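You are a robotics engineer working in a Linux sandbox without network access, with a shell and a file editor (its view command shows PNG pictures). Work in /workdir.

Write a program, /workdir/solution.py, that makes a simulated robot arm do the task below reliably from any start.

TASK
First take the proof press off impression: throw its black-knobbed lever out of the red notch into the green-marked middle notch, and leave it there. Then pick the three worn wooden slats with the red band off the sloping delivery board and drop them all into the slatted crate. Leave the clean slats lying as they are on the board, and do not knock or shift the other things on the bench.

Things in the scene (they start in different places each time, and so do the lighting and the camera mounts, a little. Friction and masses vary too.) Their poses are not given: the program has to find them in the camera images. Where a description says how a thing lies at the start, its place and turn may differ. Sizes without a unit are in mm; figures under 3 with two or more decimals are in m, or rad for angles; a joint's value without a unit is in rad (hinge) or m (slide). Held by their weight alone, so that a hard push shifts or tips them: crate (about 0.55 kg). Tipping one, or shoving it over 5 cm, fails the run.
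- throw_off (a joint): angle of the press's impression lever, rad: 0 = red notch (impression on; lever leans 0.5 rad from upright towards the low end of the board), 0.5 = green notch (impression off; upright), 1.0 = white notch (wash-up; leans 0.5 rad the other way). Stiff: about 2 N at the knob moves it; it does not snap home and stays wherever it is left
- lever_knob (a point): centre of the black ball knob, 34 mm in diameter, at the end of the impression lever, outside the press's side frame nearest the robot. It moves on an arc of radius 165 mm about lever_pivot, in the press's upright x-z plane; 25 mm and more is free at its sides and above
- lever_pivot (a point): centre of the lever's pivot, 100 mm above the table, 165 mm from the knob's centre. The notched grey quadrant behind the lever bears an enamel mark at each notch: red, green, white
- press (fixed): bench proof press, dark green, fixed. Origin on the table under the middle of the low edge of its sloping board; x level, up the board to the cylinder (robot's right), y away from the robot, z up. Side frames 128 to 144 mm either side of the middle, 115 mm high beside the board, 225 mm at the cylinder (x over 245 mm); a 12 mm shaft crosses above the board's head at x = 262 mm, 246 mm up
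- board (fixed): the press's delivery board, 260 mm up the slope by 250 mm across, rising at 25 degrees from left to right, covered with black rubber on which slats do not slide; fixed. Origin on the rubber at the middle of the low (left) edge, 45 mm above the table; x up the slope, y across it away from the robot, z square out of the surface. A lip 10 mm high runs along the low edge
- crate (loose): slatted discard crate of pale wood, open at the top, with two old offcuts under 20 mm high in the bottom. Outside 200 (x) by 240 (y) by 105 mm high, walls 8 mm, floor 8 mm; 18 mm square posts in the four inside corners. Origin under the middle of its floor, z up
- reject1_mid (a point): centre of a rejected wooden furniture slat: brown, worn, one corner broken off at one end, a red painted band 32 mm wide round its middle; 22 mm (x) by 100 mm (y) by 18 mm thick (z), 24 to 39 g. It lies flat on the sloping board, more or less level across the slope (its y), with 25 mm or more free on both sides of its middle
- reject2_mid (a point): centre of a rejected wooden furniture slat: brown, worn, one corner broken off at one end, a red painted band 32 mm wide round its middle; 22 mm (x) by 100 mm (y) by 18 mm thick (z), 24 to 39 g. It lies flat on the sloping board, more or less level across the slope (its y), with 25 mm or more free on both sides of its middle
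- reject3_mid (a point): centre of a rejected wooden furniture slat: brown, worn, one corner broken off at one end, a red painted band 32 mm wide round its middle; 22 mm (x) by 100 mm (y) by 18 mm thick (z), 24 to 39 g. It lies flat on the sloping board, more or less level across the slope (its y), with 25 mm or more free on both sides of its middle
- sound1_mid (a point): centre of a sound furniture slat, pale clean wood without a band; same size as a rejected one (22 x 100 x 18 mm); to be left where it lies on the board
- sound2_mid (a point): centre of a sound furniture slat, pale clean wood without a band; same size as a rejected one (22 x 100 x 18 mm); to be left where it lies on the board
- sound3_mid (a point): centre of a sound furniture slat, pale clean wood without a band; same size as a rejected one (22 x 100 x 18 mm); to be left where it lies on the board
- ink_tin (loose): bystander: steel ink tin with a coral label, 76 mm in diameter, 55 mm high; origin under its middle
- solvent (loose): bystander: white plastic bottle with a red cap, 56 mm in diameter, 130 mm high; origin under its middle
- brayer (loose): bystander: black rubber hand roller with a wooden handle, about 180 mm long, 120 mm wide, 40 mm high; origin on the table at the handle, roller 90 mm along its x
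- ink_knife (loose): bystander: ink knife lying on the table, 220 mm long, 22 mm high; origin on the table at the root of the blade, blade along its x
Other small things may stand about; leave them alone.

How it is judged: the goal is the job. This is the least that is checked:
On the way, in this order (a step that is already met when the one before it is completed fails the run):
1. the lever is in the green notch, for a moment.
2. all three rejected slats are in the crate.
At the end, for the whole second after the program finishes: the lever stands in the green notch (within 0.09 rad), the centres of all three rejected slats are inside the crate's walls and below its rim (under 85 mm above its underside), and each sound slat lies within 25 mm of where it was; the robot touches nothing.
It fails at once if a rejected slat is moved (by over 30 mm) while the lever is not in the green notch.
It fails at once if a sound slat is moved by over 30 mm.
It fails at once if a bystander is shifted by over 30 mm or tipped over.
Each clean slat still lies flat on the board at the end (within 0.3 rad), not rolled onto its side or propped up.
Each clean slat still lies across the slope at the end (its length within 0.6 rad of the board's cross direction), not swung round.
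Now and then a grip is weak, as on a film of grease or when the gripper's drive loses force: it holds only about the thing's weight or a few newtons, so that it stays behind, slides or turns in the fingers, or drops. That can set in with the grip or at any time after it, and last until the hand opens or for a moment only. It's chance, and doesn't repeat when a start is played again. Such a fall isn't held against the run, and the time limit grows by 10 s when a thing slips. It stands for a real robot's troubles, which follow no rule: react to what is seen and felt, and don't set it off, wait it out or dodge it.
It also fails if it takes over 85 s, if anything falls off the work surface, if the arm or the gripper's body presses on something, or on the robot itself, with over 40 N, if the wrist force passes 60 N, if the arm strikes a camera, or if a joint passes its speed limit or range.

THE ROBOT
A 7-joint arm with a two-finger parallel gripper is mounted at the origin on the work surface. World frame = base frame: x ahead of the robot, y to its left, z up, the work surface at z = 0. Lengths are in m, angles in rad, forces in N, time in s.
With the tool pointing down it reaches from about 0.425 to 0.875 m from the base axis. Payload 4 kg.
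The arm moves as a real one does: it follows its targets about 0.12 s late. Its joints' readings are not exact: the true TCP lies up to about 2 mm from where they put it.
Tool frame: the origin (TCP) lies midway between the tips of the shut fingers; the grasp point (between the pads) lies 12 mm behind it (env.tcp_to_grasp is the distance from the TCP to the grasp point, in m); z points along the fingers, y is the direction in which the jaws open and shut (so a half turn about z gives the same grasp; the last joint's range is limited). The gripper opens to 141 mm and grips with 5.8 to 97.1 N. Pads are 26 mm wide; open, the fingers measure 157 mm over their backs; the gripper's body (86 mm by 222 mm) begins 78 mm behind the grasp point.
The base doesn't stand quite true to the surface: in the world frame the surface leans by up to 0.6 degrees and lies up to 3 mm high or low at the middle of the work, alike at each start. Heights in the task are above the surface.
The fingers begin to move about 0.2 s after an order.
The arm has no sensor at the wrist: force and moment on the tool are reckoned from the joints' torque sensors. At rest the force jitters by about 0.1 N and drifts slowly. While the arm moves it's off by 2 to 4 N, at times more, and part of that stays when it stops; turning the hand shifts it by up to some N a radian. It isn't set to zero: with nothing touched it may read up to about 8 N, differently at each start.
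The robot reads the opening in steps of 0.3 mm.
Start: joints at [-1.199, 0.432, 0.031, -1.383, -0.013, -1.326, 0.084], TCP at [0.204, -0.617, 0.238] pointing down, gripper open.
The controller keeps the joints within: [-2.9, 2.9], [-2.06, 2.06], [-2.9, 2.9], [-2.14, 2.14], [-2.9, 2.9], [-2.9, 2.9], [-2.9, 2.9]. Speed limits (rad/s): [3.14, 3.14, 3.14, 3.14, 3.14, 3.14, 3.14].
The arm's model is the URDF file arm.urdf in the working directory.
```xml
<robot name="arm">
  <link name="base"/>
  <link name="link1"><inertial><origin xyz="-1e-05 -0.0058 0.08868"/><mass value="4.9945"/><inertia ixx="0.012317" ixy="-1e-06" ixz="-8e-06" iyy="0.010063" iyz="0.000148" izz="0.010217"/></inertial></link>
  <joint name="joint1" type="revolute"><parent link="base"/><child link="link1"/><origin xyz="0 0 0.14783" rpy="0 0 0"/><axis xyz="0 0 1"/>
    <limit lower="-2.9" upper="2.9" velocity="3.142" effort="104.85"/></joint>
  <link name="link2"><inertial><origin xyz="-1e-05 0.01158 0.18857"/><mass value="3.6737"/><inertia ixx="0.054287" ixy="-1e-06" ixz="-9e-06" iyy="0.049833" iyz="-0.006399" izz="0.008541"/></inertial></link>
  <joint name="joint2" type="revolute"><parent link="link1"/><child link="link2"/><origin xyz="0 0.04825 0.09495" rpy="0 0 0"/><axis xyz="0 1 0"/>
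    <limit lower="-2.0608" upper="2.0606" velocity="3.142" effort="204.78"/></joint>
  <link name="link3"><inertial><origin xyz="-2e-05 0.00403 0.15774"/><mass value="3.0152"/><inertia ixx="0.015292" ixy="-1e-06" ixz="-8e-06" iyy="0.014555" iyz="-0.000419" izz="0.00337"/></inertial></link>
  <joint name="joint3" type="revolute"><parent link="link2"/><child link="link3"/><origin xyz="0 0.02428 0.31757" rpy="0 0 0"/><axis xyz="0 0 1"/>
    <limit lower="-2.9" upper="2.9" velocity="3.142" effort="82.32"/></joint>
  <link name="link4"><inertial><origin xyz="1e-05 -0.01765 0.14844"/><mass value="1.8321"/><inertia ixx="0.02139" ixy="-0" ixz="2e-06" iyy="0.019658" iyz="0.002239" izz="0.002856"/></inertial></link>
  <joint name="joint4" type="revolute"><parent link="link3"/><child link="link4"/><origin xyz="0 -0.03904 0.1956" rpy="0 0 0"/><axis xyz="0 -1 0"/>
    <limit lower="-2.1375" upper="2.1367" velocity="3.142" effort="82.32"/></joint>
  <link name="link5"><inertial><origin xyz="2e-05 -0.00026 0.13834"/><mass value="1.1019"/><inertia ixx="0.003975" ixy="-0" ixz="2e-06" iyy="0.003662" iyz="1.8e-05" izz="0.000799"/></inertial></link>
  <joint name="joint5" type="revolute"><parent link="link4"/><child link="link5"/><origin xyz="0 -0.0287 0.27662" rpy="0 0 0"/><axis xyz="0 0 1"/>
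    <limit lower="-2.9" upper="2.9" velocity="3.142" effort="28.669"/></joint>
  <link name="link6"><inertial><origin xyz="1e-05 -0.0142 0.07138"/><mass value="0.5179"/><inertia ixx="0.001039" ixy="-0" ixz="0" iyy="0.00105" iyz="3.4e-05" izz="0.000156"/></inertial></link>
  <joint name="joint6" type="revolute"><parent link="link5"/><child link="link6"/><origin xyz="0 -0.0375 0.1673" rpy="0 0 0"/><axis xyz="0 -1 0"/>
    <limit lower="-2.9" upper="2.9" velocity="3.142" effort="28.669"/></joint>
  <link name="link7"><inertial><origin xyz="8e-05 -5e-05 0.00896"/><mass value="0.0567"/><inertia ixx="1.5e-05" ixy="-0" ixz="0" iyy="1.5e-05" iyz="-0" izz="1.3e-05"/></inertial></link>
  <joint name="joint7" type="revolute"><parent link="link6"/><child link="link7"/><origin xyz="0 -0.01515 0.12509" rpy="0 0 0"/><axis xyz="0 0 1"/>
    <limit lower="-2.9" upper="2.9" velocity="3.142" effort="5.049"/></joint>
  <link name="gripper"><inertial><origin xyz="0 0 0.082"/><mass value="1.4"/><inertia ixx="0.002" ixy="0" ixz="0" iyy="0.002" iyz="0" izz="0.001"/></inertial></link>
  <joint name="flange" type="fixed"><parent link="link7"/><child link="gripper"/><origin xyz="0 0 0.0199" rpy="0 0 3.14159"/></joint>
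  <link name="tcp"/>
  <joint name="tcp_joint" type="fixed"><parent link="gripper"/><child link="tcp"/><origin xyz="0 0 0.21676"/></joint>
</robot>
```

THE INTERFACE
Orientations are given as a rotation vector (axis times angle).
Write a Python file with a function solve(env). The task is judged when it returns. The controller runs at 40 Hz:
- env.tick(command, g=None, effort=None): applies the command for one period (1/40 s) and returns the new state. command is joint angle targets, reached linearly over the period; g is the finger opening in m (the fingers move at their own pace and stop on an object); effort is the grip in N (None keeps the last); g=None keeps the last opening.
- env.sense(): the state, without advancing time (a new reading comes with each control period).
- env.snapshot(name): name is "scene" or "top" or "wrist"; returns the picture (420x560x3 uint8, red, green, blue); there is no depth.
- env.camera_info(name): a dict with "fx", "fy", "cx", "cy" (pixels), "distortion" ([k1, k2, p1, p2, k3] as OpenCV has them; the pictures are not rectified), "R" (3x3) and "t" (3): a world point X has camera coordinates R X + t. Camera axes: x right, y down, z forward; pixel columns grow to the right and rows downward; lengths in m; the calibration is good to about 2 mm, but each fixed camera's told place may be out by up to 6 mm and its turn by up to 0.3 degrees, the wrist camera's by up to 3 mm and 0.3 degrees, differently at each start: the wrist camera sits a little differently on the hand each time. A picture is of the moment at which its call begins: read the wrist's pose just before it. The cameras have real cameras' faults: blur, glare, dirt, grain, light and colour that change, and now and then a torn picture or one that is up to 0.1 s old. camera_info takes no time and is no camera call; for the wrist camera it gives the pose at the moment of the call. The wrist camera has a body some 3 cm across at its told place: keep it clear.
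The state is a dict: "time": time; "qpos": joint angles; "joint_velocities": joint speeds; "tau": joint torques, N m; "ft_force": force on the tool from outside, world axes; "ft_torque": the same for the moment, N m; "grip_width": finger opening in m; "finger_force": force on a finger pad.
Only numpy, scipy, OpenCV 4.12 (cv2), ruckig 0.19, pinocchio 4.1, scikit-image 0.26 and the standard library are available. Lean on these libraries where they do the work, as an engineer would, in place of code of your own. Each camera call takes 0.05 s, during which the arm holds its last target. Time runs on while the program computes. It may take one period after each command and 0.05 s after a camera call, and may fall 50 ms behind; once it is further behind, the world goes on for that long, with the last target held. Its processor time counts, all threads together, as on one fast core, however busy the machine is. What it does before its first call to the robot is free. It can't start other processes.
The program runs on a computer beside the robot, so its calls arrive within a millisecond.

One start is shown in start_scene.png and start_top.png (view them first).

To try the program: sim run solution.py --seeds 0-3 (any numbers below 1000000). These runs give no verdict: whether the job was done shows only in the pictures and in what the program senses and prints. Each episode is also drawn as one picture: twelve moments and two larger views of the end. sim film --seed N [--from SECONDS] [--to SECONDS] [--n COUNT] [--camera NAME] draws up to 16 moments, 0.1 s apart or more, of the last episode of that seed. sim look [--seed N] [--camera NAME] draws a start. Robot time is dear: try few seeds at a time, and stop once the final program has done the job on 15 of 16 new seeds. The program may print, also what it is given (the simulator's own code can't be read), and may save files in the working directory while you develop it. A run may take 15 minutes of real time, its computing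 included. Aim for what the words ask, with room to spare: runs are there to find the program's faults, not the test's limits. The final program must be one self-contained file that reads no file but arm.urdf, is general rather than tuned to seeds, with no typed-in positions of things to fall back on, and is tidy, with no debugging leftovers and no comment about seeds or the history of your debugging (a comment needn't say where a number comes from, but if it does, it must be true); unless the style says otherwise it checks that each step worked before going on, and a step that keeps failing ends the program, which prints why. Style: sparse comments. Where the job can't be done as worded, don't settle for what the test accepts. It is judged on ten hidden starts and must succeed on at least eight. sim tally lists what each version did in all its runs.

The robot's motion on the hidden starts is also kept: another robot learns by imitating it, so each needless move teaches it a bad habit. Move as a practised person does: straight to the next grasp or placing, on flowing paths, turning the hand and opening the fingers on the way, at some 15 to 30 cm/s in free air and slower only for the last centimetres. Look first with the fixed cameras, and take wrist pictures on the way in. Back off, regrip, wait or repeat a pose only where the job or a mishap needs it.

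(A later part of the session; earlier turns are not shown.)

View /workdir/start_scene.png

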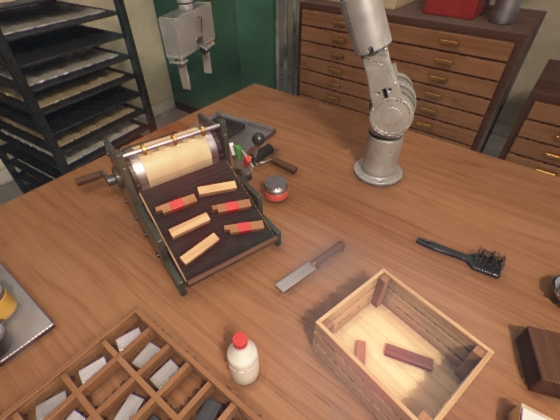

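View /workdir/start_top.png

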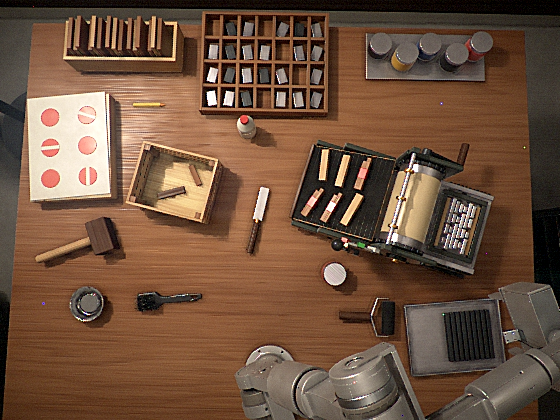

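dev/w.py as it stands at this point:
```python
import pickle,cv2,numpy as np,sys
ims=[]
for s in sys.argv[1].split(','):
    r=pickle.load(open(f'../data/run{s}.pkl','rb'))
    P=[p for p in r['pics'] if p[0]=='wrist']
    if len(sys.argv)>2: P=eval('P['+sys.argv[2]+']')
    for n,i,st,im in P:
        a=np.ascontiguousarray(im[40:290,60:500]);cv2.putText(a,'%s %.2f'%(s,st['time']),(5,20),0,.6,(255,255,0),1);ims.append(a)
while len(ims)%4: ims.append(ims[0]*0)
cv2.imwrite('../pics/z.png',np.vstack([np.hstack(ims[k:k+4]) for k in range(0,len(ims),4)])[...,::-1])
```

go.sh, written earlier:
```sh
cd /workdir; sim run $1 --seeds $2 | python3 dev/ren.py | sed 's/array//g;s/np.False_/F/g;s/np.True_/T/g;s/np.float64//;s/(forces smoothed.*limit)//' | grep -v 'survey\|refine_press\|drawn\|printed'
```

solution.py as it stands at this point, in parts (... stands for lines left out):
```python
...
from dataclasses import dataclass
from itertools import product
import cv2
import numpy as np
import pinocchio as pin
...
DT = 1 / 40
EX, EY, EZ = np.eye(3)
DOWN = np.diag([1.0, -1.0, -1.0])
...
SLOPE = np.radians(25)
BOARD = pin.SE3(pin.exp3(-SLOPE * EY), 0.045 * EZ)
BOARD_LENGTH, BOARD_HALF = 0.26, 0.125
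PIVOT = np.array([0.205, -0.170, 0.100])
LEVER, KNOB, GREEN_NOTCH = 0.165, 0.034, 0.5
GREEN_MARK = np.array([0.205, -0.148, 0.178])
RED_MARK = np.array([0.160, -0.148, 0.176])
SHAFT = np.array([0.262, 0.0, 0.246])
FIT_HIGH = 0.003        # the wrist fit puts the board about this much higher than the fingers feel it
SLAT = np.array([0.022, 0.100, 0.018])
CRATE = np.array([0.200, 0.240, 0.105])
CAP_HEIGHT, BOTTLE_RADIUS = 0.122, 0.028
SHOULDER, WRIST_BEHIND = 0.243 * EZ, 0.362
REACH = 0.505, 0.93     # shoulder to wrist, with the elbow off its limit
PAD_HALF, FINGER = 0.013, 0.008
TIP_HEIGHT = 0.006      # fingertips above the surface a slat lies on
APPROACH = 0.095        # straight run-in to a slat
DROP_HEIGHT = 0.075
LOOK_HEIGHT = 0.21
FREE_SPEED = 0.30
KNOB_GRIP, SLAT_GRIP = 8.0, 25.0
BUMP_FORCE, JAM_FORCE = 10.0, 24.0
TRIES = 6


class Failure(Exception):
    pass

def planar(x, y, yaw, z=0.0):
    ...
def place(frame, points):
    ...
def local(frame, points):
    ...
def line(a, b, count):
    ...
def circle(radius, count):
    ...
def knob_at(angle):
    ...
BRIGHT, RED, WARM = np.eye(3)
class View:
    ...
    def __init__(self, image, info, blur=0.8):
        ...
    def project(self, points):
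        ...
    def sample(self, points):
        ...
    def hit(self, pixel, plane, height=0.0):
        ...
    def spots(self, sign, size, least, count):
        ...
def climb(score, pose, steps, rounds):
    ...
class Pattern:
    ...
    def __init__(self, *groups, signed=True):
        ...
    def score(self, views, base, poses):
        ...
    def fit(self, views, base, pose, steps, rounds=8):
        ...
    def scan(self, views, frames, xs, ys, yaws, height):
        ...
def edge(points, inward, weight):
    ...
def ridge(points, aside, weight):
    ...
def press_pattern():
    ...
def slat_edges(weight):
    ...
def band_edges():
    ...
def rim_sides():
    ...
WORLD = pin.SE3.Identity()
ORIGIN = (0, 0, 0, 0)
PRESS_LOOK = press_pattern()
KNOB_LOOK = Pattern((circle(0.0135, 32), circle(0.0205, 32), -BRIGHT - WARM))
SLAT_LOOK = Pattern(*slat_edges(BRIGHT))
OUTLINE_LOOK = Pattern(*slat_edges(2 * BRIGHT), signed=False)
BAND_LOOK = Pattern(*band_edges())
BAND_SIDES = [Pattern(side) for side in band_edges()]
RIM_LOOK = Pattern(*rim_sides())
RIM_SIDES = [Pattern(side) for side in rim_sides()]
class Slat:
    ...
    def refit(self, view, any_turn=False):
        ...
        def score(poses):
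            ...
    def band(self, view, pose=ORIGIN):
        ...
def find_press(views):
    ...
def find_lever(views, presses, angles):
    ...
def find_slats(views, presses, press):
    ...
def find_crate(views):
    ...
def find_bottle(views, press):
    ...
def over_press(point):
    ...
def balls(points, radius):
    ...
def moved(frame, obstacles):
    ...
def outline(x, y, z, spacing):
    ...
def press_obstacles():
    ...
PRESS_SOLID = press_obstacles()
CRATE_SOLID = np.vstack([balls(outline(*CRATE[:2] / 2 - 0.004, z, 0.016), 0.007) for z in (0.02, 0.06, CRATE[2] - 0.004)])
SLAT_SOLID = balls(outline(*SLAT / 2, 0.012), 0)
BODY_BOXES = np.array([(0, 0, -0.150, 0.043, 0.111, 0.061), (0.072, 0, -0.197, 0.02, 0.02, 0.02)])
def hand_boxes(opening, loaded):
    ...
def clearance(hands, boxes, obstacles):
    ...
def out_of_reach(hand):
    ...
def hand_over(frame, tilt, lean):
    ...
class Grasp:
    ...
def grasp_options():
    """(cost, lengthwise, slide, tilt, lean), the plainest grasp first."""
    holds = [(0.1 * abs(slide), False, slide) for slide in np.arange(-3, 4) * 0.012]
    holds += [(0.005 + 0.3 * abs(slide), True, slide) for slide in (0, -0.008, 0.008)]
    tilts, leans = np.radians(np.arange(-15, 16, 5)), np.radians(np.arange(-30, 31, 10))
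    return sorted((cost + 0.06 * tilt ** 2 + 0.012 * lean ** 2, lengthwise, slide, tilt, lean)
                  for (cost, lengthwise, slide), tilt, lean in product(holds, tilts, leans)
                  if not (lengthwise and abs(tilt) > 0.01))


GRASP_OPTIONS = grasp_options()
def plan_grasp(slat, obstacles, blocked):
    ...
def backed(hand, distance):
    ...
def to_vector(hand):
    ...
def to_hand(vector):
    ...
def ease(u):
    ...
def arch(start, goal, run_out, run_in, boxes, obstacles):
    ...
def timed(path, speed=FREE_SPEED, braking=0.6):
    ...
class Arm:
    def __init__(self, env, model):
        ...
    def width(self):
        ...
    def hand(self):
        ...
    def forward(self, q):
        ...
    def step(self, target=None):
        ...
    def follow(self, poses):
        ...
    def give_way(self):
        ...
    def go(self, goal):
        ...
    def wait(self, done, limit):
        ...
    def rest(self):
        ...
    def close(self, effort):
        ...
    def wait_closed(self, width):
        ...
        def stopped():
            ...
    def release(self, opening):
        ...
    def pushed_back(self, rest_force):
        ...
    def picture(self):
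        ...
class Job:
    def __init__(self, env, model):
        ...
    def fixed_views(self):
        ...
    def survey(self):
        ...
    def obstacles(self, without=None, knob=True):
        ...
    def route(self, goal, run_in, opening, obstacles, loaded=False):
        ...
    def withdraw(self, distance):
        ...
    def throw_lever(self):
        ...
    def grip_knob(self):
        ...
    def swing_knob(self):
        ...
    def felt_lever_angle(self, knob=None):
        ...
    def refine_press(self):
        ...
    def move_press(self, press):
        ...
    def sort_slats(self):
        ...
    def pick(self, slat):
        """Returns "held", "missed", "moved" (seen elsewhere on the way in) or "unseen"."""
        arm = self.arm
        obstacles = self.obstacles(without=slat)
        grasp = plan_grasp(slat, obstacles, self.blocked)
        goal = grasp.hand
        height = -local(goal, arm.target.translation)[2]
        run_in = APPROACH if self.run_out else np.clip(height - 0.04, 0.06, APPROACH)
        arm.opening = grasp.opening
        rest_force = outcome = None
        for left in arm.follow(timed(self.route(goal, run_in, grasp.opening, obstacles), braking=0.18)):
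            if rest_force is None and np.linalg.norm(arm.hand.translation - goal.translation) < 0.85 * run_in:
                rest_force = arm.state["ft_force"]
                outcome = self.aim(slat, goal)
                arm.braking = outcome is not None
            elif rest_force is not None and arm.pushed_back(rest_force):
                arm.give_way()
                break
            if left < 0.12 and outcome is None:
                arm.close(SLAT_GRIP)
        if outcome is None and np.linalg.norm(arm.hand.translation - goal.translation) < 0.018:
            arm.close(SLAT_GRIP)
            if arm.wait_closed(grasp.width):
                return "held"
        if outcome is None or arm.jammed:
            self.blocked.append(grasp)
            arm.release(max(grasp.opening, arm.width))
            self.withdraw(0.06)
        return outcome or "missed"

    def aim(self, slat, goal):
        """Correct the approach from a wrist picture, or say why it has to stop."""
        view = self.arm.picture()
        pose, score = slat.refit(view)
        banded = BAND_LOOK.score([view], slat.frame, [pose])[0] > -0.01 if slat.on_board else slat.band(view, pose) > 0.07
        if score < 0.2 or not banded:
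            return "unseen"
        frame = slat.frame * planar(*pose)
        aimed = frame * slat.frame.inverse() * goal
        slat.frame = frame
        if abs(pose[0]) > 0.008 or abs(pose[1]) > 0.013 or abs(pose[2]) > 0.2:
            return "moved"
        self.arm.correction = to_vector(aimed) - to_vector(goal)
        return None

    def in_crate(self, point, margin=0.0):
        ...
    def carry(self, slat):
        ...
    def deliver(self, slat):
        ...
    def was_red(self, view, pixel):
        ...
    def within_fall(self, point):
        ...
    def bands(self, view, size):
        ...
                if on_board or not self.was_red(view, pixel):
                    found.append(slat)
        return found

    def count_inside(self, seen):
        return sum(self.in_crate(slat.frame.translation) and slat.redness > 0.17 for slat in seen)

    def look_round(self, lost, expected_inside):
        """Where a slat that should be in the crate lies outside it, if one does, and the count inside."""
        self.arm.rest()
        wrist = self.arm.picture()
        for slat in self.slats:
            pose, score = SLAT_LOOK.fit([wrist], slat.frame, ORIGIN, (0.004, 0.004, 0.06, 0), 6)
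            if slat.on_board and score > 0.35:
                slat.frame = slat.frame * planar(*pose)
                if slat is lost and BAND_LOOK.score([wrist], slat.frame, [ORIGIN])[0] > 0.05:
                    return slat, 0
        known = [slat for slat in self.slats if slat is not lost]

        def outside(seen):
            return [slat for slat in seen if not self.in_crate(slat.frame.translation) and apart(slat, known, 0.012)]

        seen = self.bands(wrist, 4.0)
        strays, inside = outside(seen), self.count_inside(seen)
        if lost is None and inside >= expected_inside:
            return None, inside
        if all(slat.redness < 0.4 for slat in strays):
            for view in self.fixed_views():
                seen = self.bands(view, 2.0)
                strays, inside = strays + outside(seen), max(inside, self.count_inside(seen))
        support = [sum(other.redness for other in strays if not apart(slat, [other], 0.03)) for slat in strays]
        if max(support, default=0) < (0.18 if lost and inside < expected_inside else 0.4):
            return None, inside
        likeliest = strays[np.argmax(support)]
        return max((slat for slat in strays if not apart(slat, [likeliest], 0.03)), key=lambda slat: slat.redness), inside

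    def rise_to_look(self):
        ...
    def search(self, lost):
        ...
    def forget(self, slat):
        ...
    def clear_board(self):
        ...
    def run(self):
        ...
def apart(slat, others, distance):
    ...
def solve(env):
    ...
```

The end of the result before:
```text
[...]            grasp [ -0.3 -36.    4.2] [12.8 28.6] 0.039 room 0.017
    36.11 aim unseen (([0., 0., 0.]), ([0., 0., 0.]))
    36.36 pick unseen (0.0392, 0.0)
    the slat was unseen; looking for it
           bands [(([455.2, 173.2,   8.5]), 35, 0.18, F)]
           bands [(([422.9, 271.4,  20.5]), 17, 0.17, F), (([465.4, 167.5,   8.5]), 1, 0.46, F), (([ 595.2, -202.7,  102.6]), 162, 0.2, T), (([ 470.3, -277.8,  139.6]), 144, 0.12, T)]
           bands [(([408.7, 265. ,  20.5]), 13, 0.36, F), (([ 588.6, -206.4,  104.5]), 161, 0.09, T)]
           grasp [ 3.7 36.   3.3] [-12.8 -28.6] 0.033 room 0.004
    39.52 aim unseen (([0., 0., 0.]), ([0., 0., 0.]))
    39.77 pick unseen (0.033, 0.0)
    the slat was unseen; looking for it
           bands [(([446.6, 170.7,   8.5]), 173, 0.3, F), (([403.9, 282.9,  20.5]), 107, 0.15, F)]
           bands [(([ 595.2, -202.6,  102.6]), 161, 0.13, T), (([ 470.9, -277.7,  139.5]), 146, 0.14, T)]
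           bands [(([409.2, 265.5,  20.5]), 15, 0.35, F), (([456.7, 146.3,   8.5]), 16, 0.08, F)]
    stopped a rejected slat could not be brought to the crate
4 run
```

```bash
cd /workdir/dev; python3 w.py 2,1 -8:
```

View /workdir/pics/z.png

```bash
cd /workdir; cp $(ls -t pics/film_*_2.png | head -1) pics/z2.png
```

View /workdir/pics/z2.png

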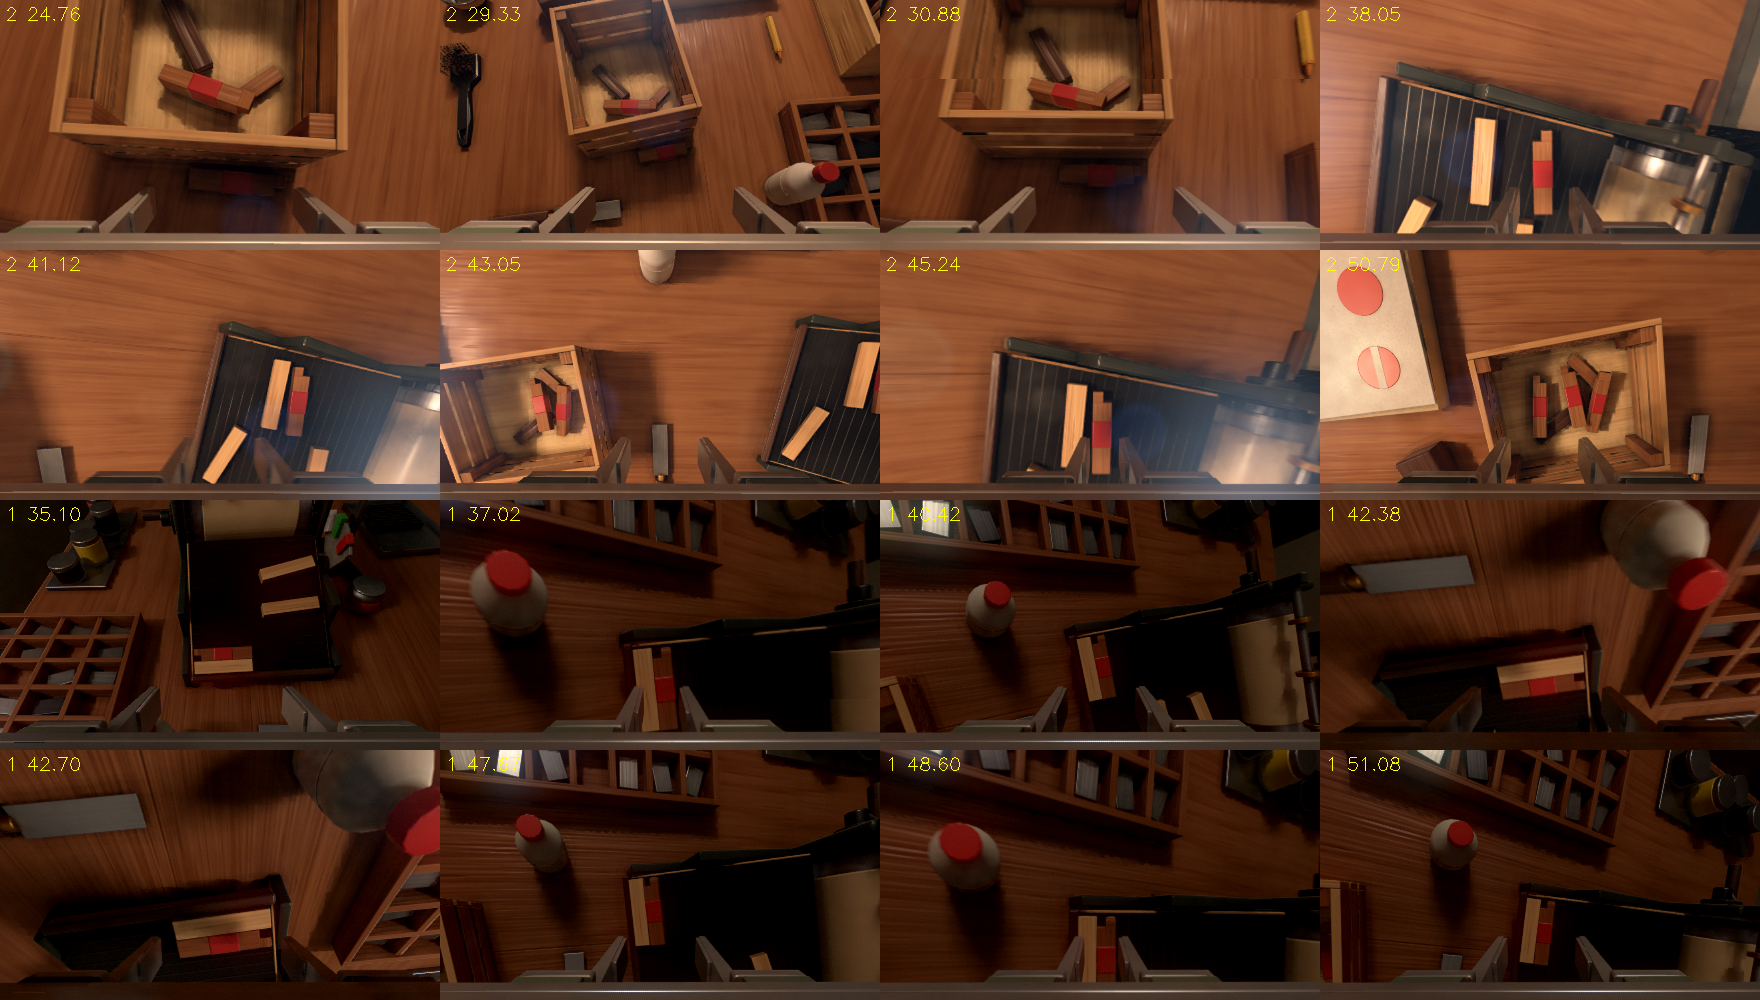

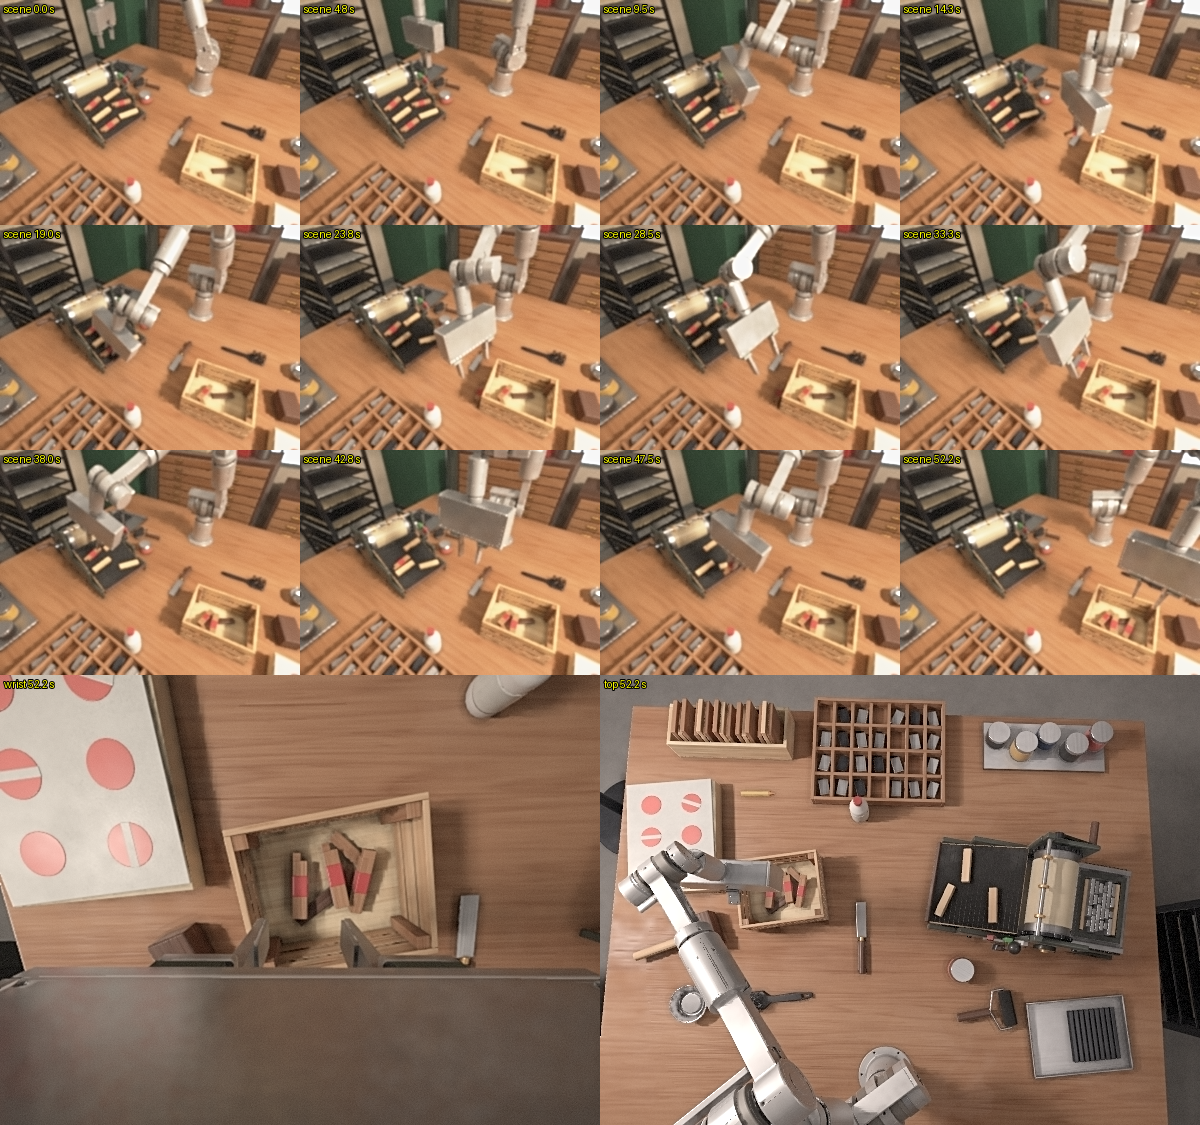

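```bash
cd /workdir; python3 - <<'E'
s=open('solution.py').read()
def rep(a,b):
    global s
    assert s.count(a)==1,(a,s.count(a))
    s=s.replace(a,b)
def cut(a,b,new):
    global s
    i=s.index(a);j=s.index(b,i);s=s[:i]+new+s[j:]
rep("np.arange(-3, 4) * 0.012]","np.arange(-4, 5) * 0.013]")
rep('''        if score < 0.2 or not banded:
            return "unseen"
''','''        if score < 0.2 or not banded:
            return "unseen" if slat.on_board else None  # on the table the crate may hide it
''')
rep('''            if rest_force is None and np.linalg.norm(arm.hand.translation - goal.translation) < 0.85 * run_in:
''','''            running_in = left < np.sqrt(2 * run_in / SLAT_BRAKING) + 0.1
            if rest_force is None and running_in and np.linalg.norm(arm.hand.translation - goal.translation) < 0.85 * run_in:
''')
rep("braking=0.18","braking=SLAT_BRAKING")
rep("FREE_SPEED = 0.30\n","FREE_SPEED = 0.30\nSLAT_BRAKING = 0.18\n")
cut("    def look_round","        def outside",'''    def track_knocked(self, view):
        """A falling slat may have shifted the clean ones or the crate."""
        poses = np.array(list(product(np.arange(-7, 3) * 0.004, np.arange(-2, 3) * 0.006, np.arange(-2, 3) * 0.12, [0])))
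        for slat in self.slats:
            if slat not in self.rejects:
                scores = SLAT_LOOK.score([view], slat.frame, poses) - 2 * np.maximum(BAND_LOOK.score([view], slat.frame, poses), 0)
                if scores.max() > 0.25:
                    pose, _ = SLAT_LOOK.fit([view], slat.frame, poses[scores.argmax()], (0.001, 0.003, 0.04, 0), 4)
                    slat.frame = slat.frame * planar(*pose)
        pose, score = RIM_LOOK.fit([view], self.crate, (0, 0, 0, CRATE[2]), (0.005, 0.005, 0.02, 0))
        if score > 0.4:
            self.crate = self.crate * planar(*pose[:3])

    def look_round(self, lost, expected_inside):
        """Where a slat that should be in the crate lies outside it, if one does, and the count inside."""
        self.arm.rest()
        wrist = self.arm.picture()
        if lost:
            self.track_knocked(wrist)
            pose, _ = lost.refit(wrist)
            if SLAT_LOOK.score([wrist], lost.frame, [pose])[0] > 0.35 and BAND_LOOK.score([wrist], lost.frame, [pose])[0] > 0.05:
                return Slat(lost.frame * planar(*pose), lost.redness, lost.on_board), 0

        def unexplained(slat):
            known = self.rejects if slat.redness > 0.25 else self.slats
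            return apart(slat, [other for other in known if other is not lost], 0.018)

''')
rep("and apart(slat, known, 0.012)]","and unexplained(slat)]")
open('solution.py','w').write(s)
E
bash dev/go.sh dev/drop.py 0,3,5,6 | grep -v bands
```

```text
seed 0: ran (42.77 s, 0.59 s of it while the program computed)
  peaks : {'wrist_N': 23.6, 'joint_speed': 0.5}
     4.72 grip_knob True (([-4.5,  0.5, -0.4]), 0.0335, ([ 127.2, -171. ,  231.6]))
     6.20 swing_knob True ((0.493), 0.0521)
     8.22 aim None (([-4.3,  0.3, -0. ]), ([ 0. , -0.2, -1.1]))
     9.47 pick held (0.0219, 24.863131642341614)
       FORCED DROP at +0.85
    11.15 carry False 
    the slat was lost from the grip; looking for it
           grasp [ 8. -0. -3.] [-9.9 -0. ] 0.122 room 0.012
    14.47 aim moved (([0., 0., 0.]), ([0., 0., 0.]))
    14.72 pick moved (0.122, 0.0)
           grasp [ 0.  0. -3.] [-19.6  -0. ] 0.122 room 0.003
    15.44 aim None (([-0. ,  0.7,  0. ]), ([-1. ,  0.5,  5.7]))
    16.49 pick held (0.0993, 25.0716065050824)
    18.57 carry True 
           grasp [-0.8  0.  -1.3] [-9.9  0. ] 0.044 room 0.018
    20.64 aim None (([ 2.1,  1.7, -0.3]), ([ 0.2, -1. , -3.4]))
    21.89 pick held (0.0227, 24.28644245474061)
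       FORCED DROP at +0.61
    23.32 carry False 
    the slat was lost from the grip; looking for it
           grasp [ 0.6 13.  -0.2] [9.8 9.9] 0.044 room 0.009
    26.64 aim None (([0., 0., 0.]), ([0., 0., 0.]))
    the hand met something and gave way
    27.67 pick missed (0.0441, 0.0)
    the slat was missed; looking for it
           grasp [-0.4 13.  -1.4] [-4.7 19.6] 0.044 room -0.004
    31.71 aim moved (([0., 0., 0.]), ([0., 0., 0.]))
    the hand met something and gave way
    32.66 pick moved (0.0441, 0.0)
           grasp [-0.6 -0.  -0.2] [-9.8  9.9] 0.037 room -0.001
    33.53 aim moved (([0., 0., 0.]), ([0., 0., 0.]))
    33.78 pick moved (0.0374, 0.0)
           grasp [0.2 0.  1.9] [ 8.6 28.6] 0.044 room -0.001
    35.21 aim moved (([0., 0., 0.]), ([0., 0., 0.]))
    35.46 pick moved (0.0439, 0.0)
           grasp [  0.2 -26.    2.1] [14.6  9.9] 0.044 room -0.007
    38.28 aim None (([0., 0., 0.]), ([0., 0., 0.]))
    39.76 pick missed (0.0441, 0.0)
    the slat was missed; looking for it
    stopped a rejected slat could not be brought to the crate
seed 3: ran (46.93 s, 0.33 s of it while the program computed)
  peaks : {'wrist_N': 14.86, 'joint_speed': 0.65}
     4.17 grip_knob True (([-2.5,  4.8, -1. ]), 0.0335, ([ 142. , -172.9,  238.4]))
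     5.83 swing_knob True ((0.487), 0.0529)
     7.83 aim None (([-2. , -3.7,  0. ]), ([-0. , -0.4, -2. ]))
     9.07 pick held (0.0219, 24.67990815639496)
       FORCED DROP at +0.43
    10.32 carry False 
    the slat was lost from the grip; looking for it
    12.28 aim None (([-0.7,  1.6,  0. ]), ([0. , 0. , 0.4]))
    13.55 pick held (0.0178, 24.930920898914337)
    15.72 carry True 
    17.93 aim None (([-7.5, -1.5,  0. ]), ([0. , 0.2, 0.7]))
    19.20 pick held (0.0219, 24.985381364822388)
       FORCED DROP at +1.00
    21.00 carry False 
    the slat was lost from the grip; looking for it
           grasp [ 8.  -0.  -2.8] [-28.6   0. ] 0.122 room 0.024
    24.32 aim None (([1.9, 0.7, 1.1]), ([-0.2, -0.1, -0.7]))
    the hand met something and gave way
    25.72 pick held (0.0996, 24.960895007267894)
    28.17 carry True 
    31.37 aim None (([-6.6, -1.5, -0. ]), ([ 0. , -0.2, -0.9]))
    32.64 pick held (0.0219, 24.677871465682983)
       FORCED DROP at +1.17
    34.62 carry False 
    the slat was lost from the grip; looking for it
           grasp [ 0.  0. -3.] [ 0.  19.6] 0.044 room 0.028
    36.84 aim None (([-8.5, -6.6,  3.1]), ([ 0.3, -0.1, -1.5]))
    38.47 pick missed (0.0441, 0.0)
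    the slat was missed; looking for it
           grasp [  0. -26.  -3.] [0.  9.9] 0.044 room 0.028
    40.69 aim None (([ 2. ,  3.2, -0.3]), ([ 0.1, -0. , -1.3]))
    41.92 pick held (0.0222, 24.68582421541214)
    44.37 carry True 
    done: lever at 0.49 rad, 3 slats let go in the crate, 3 seen in it
seed 5: ran (54.98 s, 0.53 s of it while the program computed)
  peaks : {'wrist_N': 21.41, 'joint_speed': 0.53}
     4.69 grip_knob True (([ 1.3,  6.1, -1.4]), 0.0335, ([ 130.2, -169.9,  235.2]))
     6.14 swing_knob True ((0.507), 0.0529)
     7.92 aim None (([-2.7,  1.2,  0. ]), ([ 0.1, -1. , -4.5]))
     9.14 pick held (0.0224, 23.955237141240104)
       FORCED DROP at +1.17
    11.12 carry False 
    the slat was lost from the grip; looking for it
           grasp [ -2.  -52.    4.9] [-12.8  28.6] 0.035 room 0.011
    13.74 aim None (([0., 0., 0.]), ([0., 0., 0.]))
    16.29 pick missed (0.0353, 0.0)
    the slat was missed; looking for it
           grasp [  0.6 -52.   -0.2] [9.8 9.9] 0.043 room 0.001
    19.52 aim None (([0., 0., 0.]), ([0., 0., 0.]))
    the hand met something and gave way
    21.02 pick missed (0.0426, 0.0)
    the slat was missed; looking for it
           grasp [  0.6 -52.   -0.2] [9.8 9.9] 0.035 room -0.001
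    23.51 aim None (([0., 0., 0.]), ([0., 0., 0.]))
    the hand met something and gave way
    25.13 pick missed (0.0351, 0.0)
    the slat was missed; looking for it
           grasp [ -2.3 -26.   -0.7] [9.8 9.9] 0.034 room -0.005
    27.62 aim None (([ 1.4,  0.8, -0.4]), ([-0.1,  0.1,  1.2]))
    the hand met something and gave way
    28.82 pick held (0.0193, 23.651316544667225)
    31.09 carry True 
           grasp [-0. -0. -3.] [ 0. -0.] 0.041 room 0.041
    33.22 aim None (([-7. ,  1.1,  0. ]), ([ 0. , -0.6, -2.8]))
    34.47 pick held (0.0222, 24.44388449192047)
       FORCED DROP at +0.15
    35.44 carry False 
    the slat was lost from the grip; looking for it
           grasp [-0.5  0.   1. ] [-14.8  -0. ] 0.044 room 0.040
    37.39 aim None (([ 1.4, -2.1,  0.5]), ([ 0. , -0.1, -0.2]))
    38.62 pick held (0.023, 24.09982267327905)
    40.89 carry True 
    43.09 aim None (([-3. ,  0.1,  0. ]), ([ 0. , -0.2, -1.1]))
    44.37 pick held (0.0219, 24.90900367498398)
       FORCED DROP at +0.53
    45.72 carry False 
    the slat was lost from the grip; looking for it
           grasp [ -0. -26.  -3.] [0.  9.9] 0.044 room 0.014
    48.37 aim None (([2.2, 2.5, 0.4]), ([-0.1, -0.1, -1.1]))
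    49.62 pick held (0.0219, 24.97085005044937)
    52.34 carry True 
    done: lever at 0.51 rad, 3 slats let go in the crate, 4 seen in it
seed 6: ran (39.15 s, 0.45 s of it while the program computed)
  peaks : {'wrist_N': 14.53, 'joint_speed': 0.5}
     4.56 grip_knob True (([-2.7,  2.8, -0.7]), 0.0335, ([ 121.5, -170.8,  229.7]))
     6.08 swing_knob True ((0.502), 0.0521)
     8.06 aim None (([-3. ,  0.2,  0. ]), ([ 0. , -0.1, -0.6]))
     9.28 pick held (0.0219, 24.603423178195953)
       FORCED DROP at +0.72
    10.81 carry False 
    the slat was lost from the grip; looking for it
           grasp [ -0. -39.  -3.] [ 0.  19.6] 0.044 room 0.014
    13.21 aim None (([0., 0., 0.]), ([0., 0., 0.]))
    14.51 pick held (0.0183, 24.35531218826327)
    16.68 carry True 
    18.78 aim None (([-5.7, -0.9, -0. ]), ([-0. , -0.2, -0.7]))
    20.06 pick held (0.0219, 24.807763695716858)
       FORCED DROP at +1.19
    22.06 carry False 
    the slat was lost from the grip; looking for it
    25.61 aim None (([-5. , -2.6,  0. ]), ([0. , 0.3, 1.4]))
    26.88 pick held (0.0219, 24.99700963497162)
       FORCED DROP at +1.24
    28.93 carry False 
    the slat was lost from the grip; looking for it
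           grasp [ 0.  0. -3.] [0. 0.] 0.122 room 0.015
    32.31 aim None (([-3.9, -0.2,  0. ]), ([0., 0., 0.]))
    the hand met something and gave way
    33.71 pick held (0.0996, 25.64163472648943)
    36.23 carry True 
    done: lever at 0.50 rad, 2 slats let go in the crate, 3 seen in it
4 run
```

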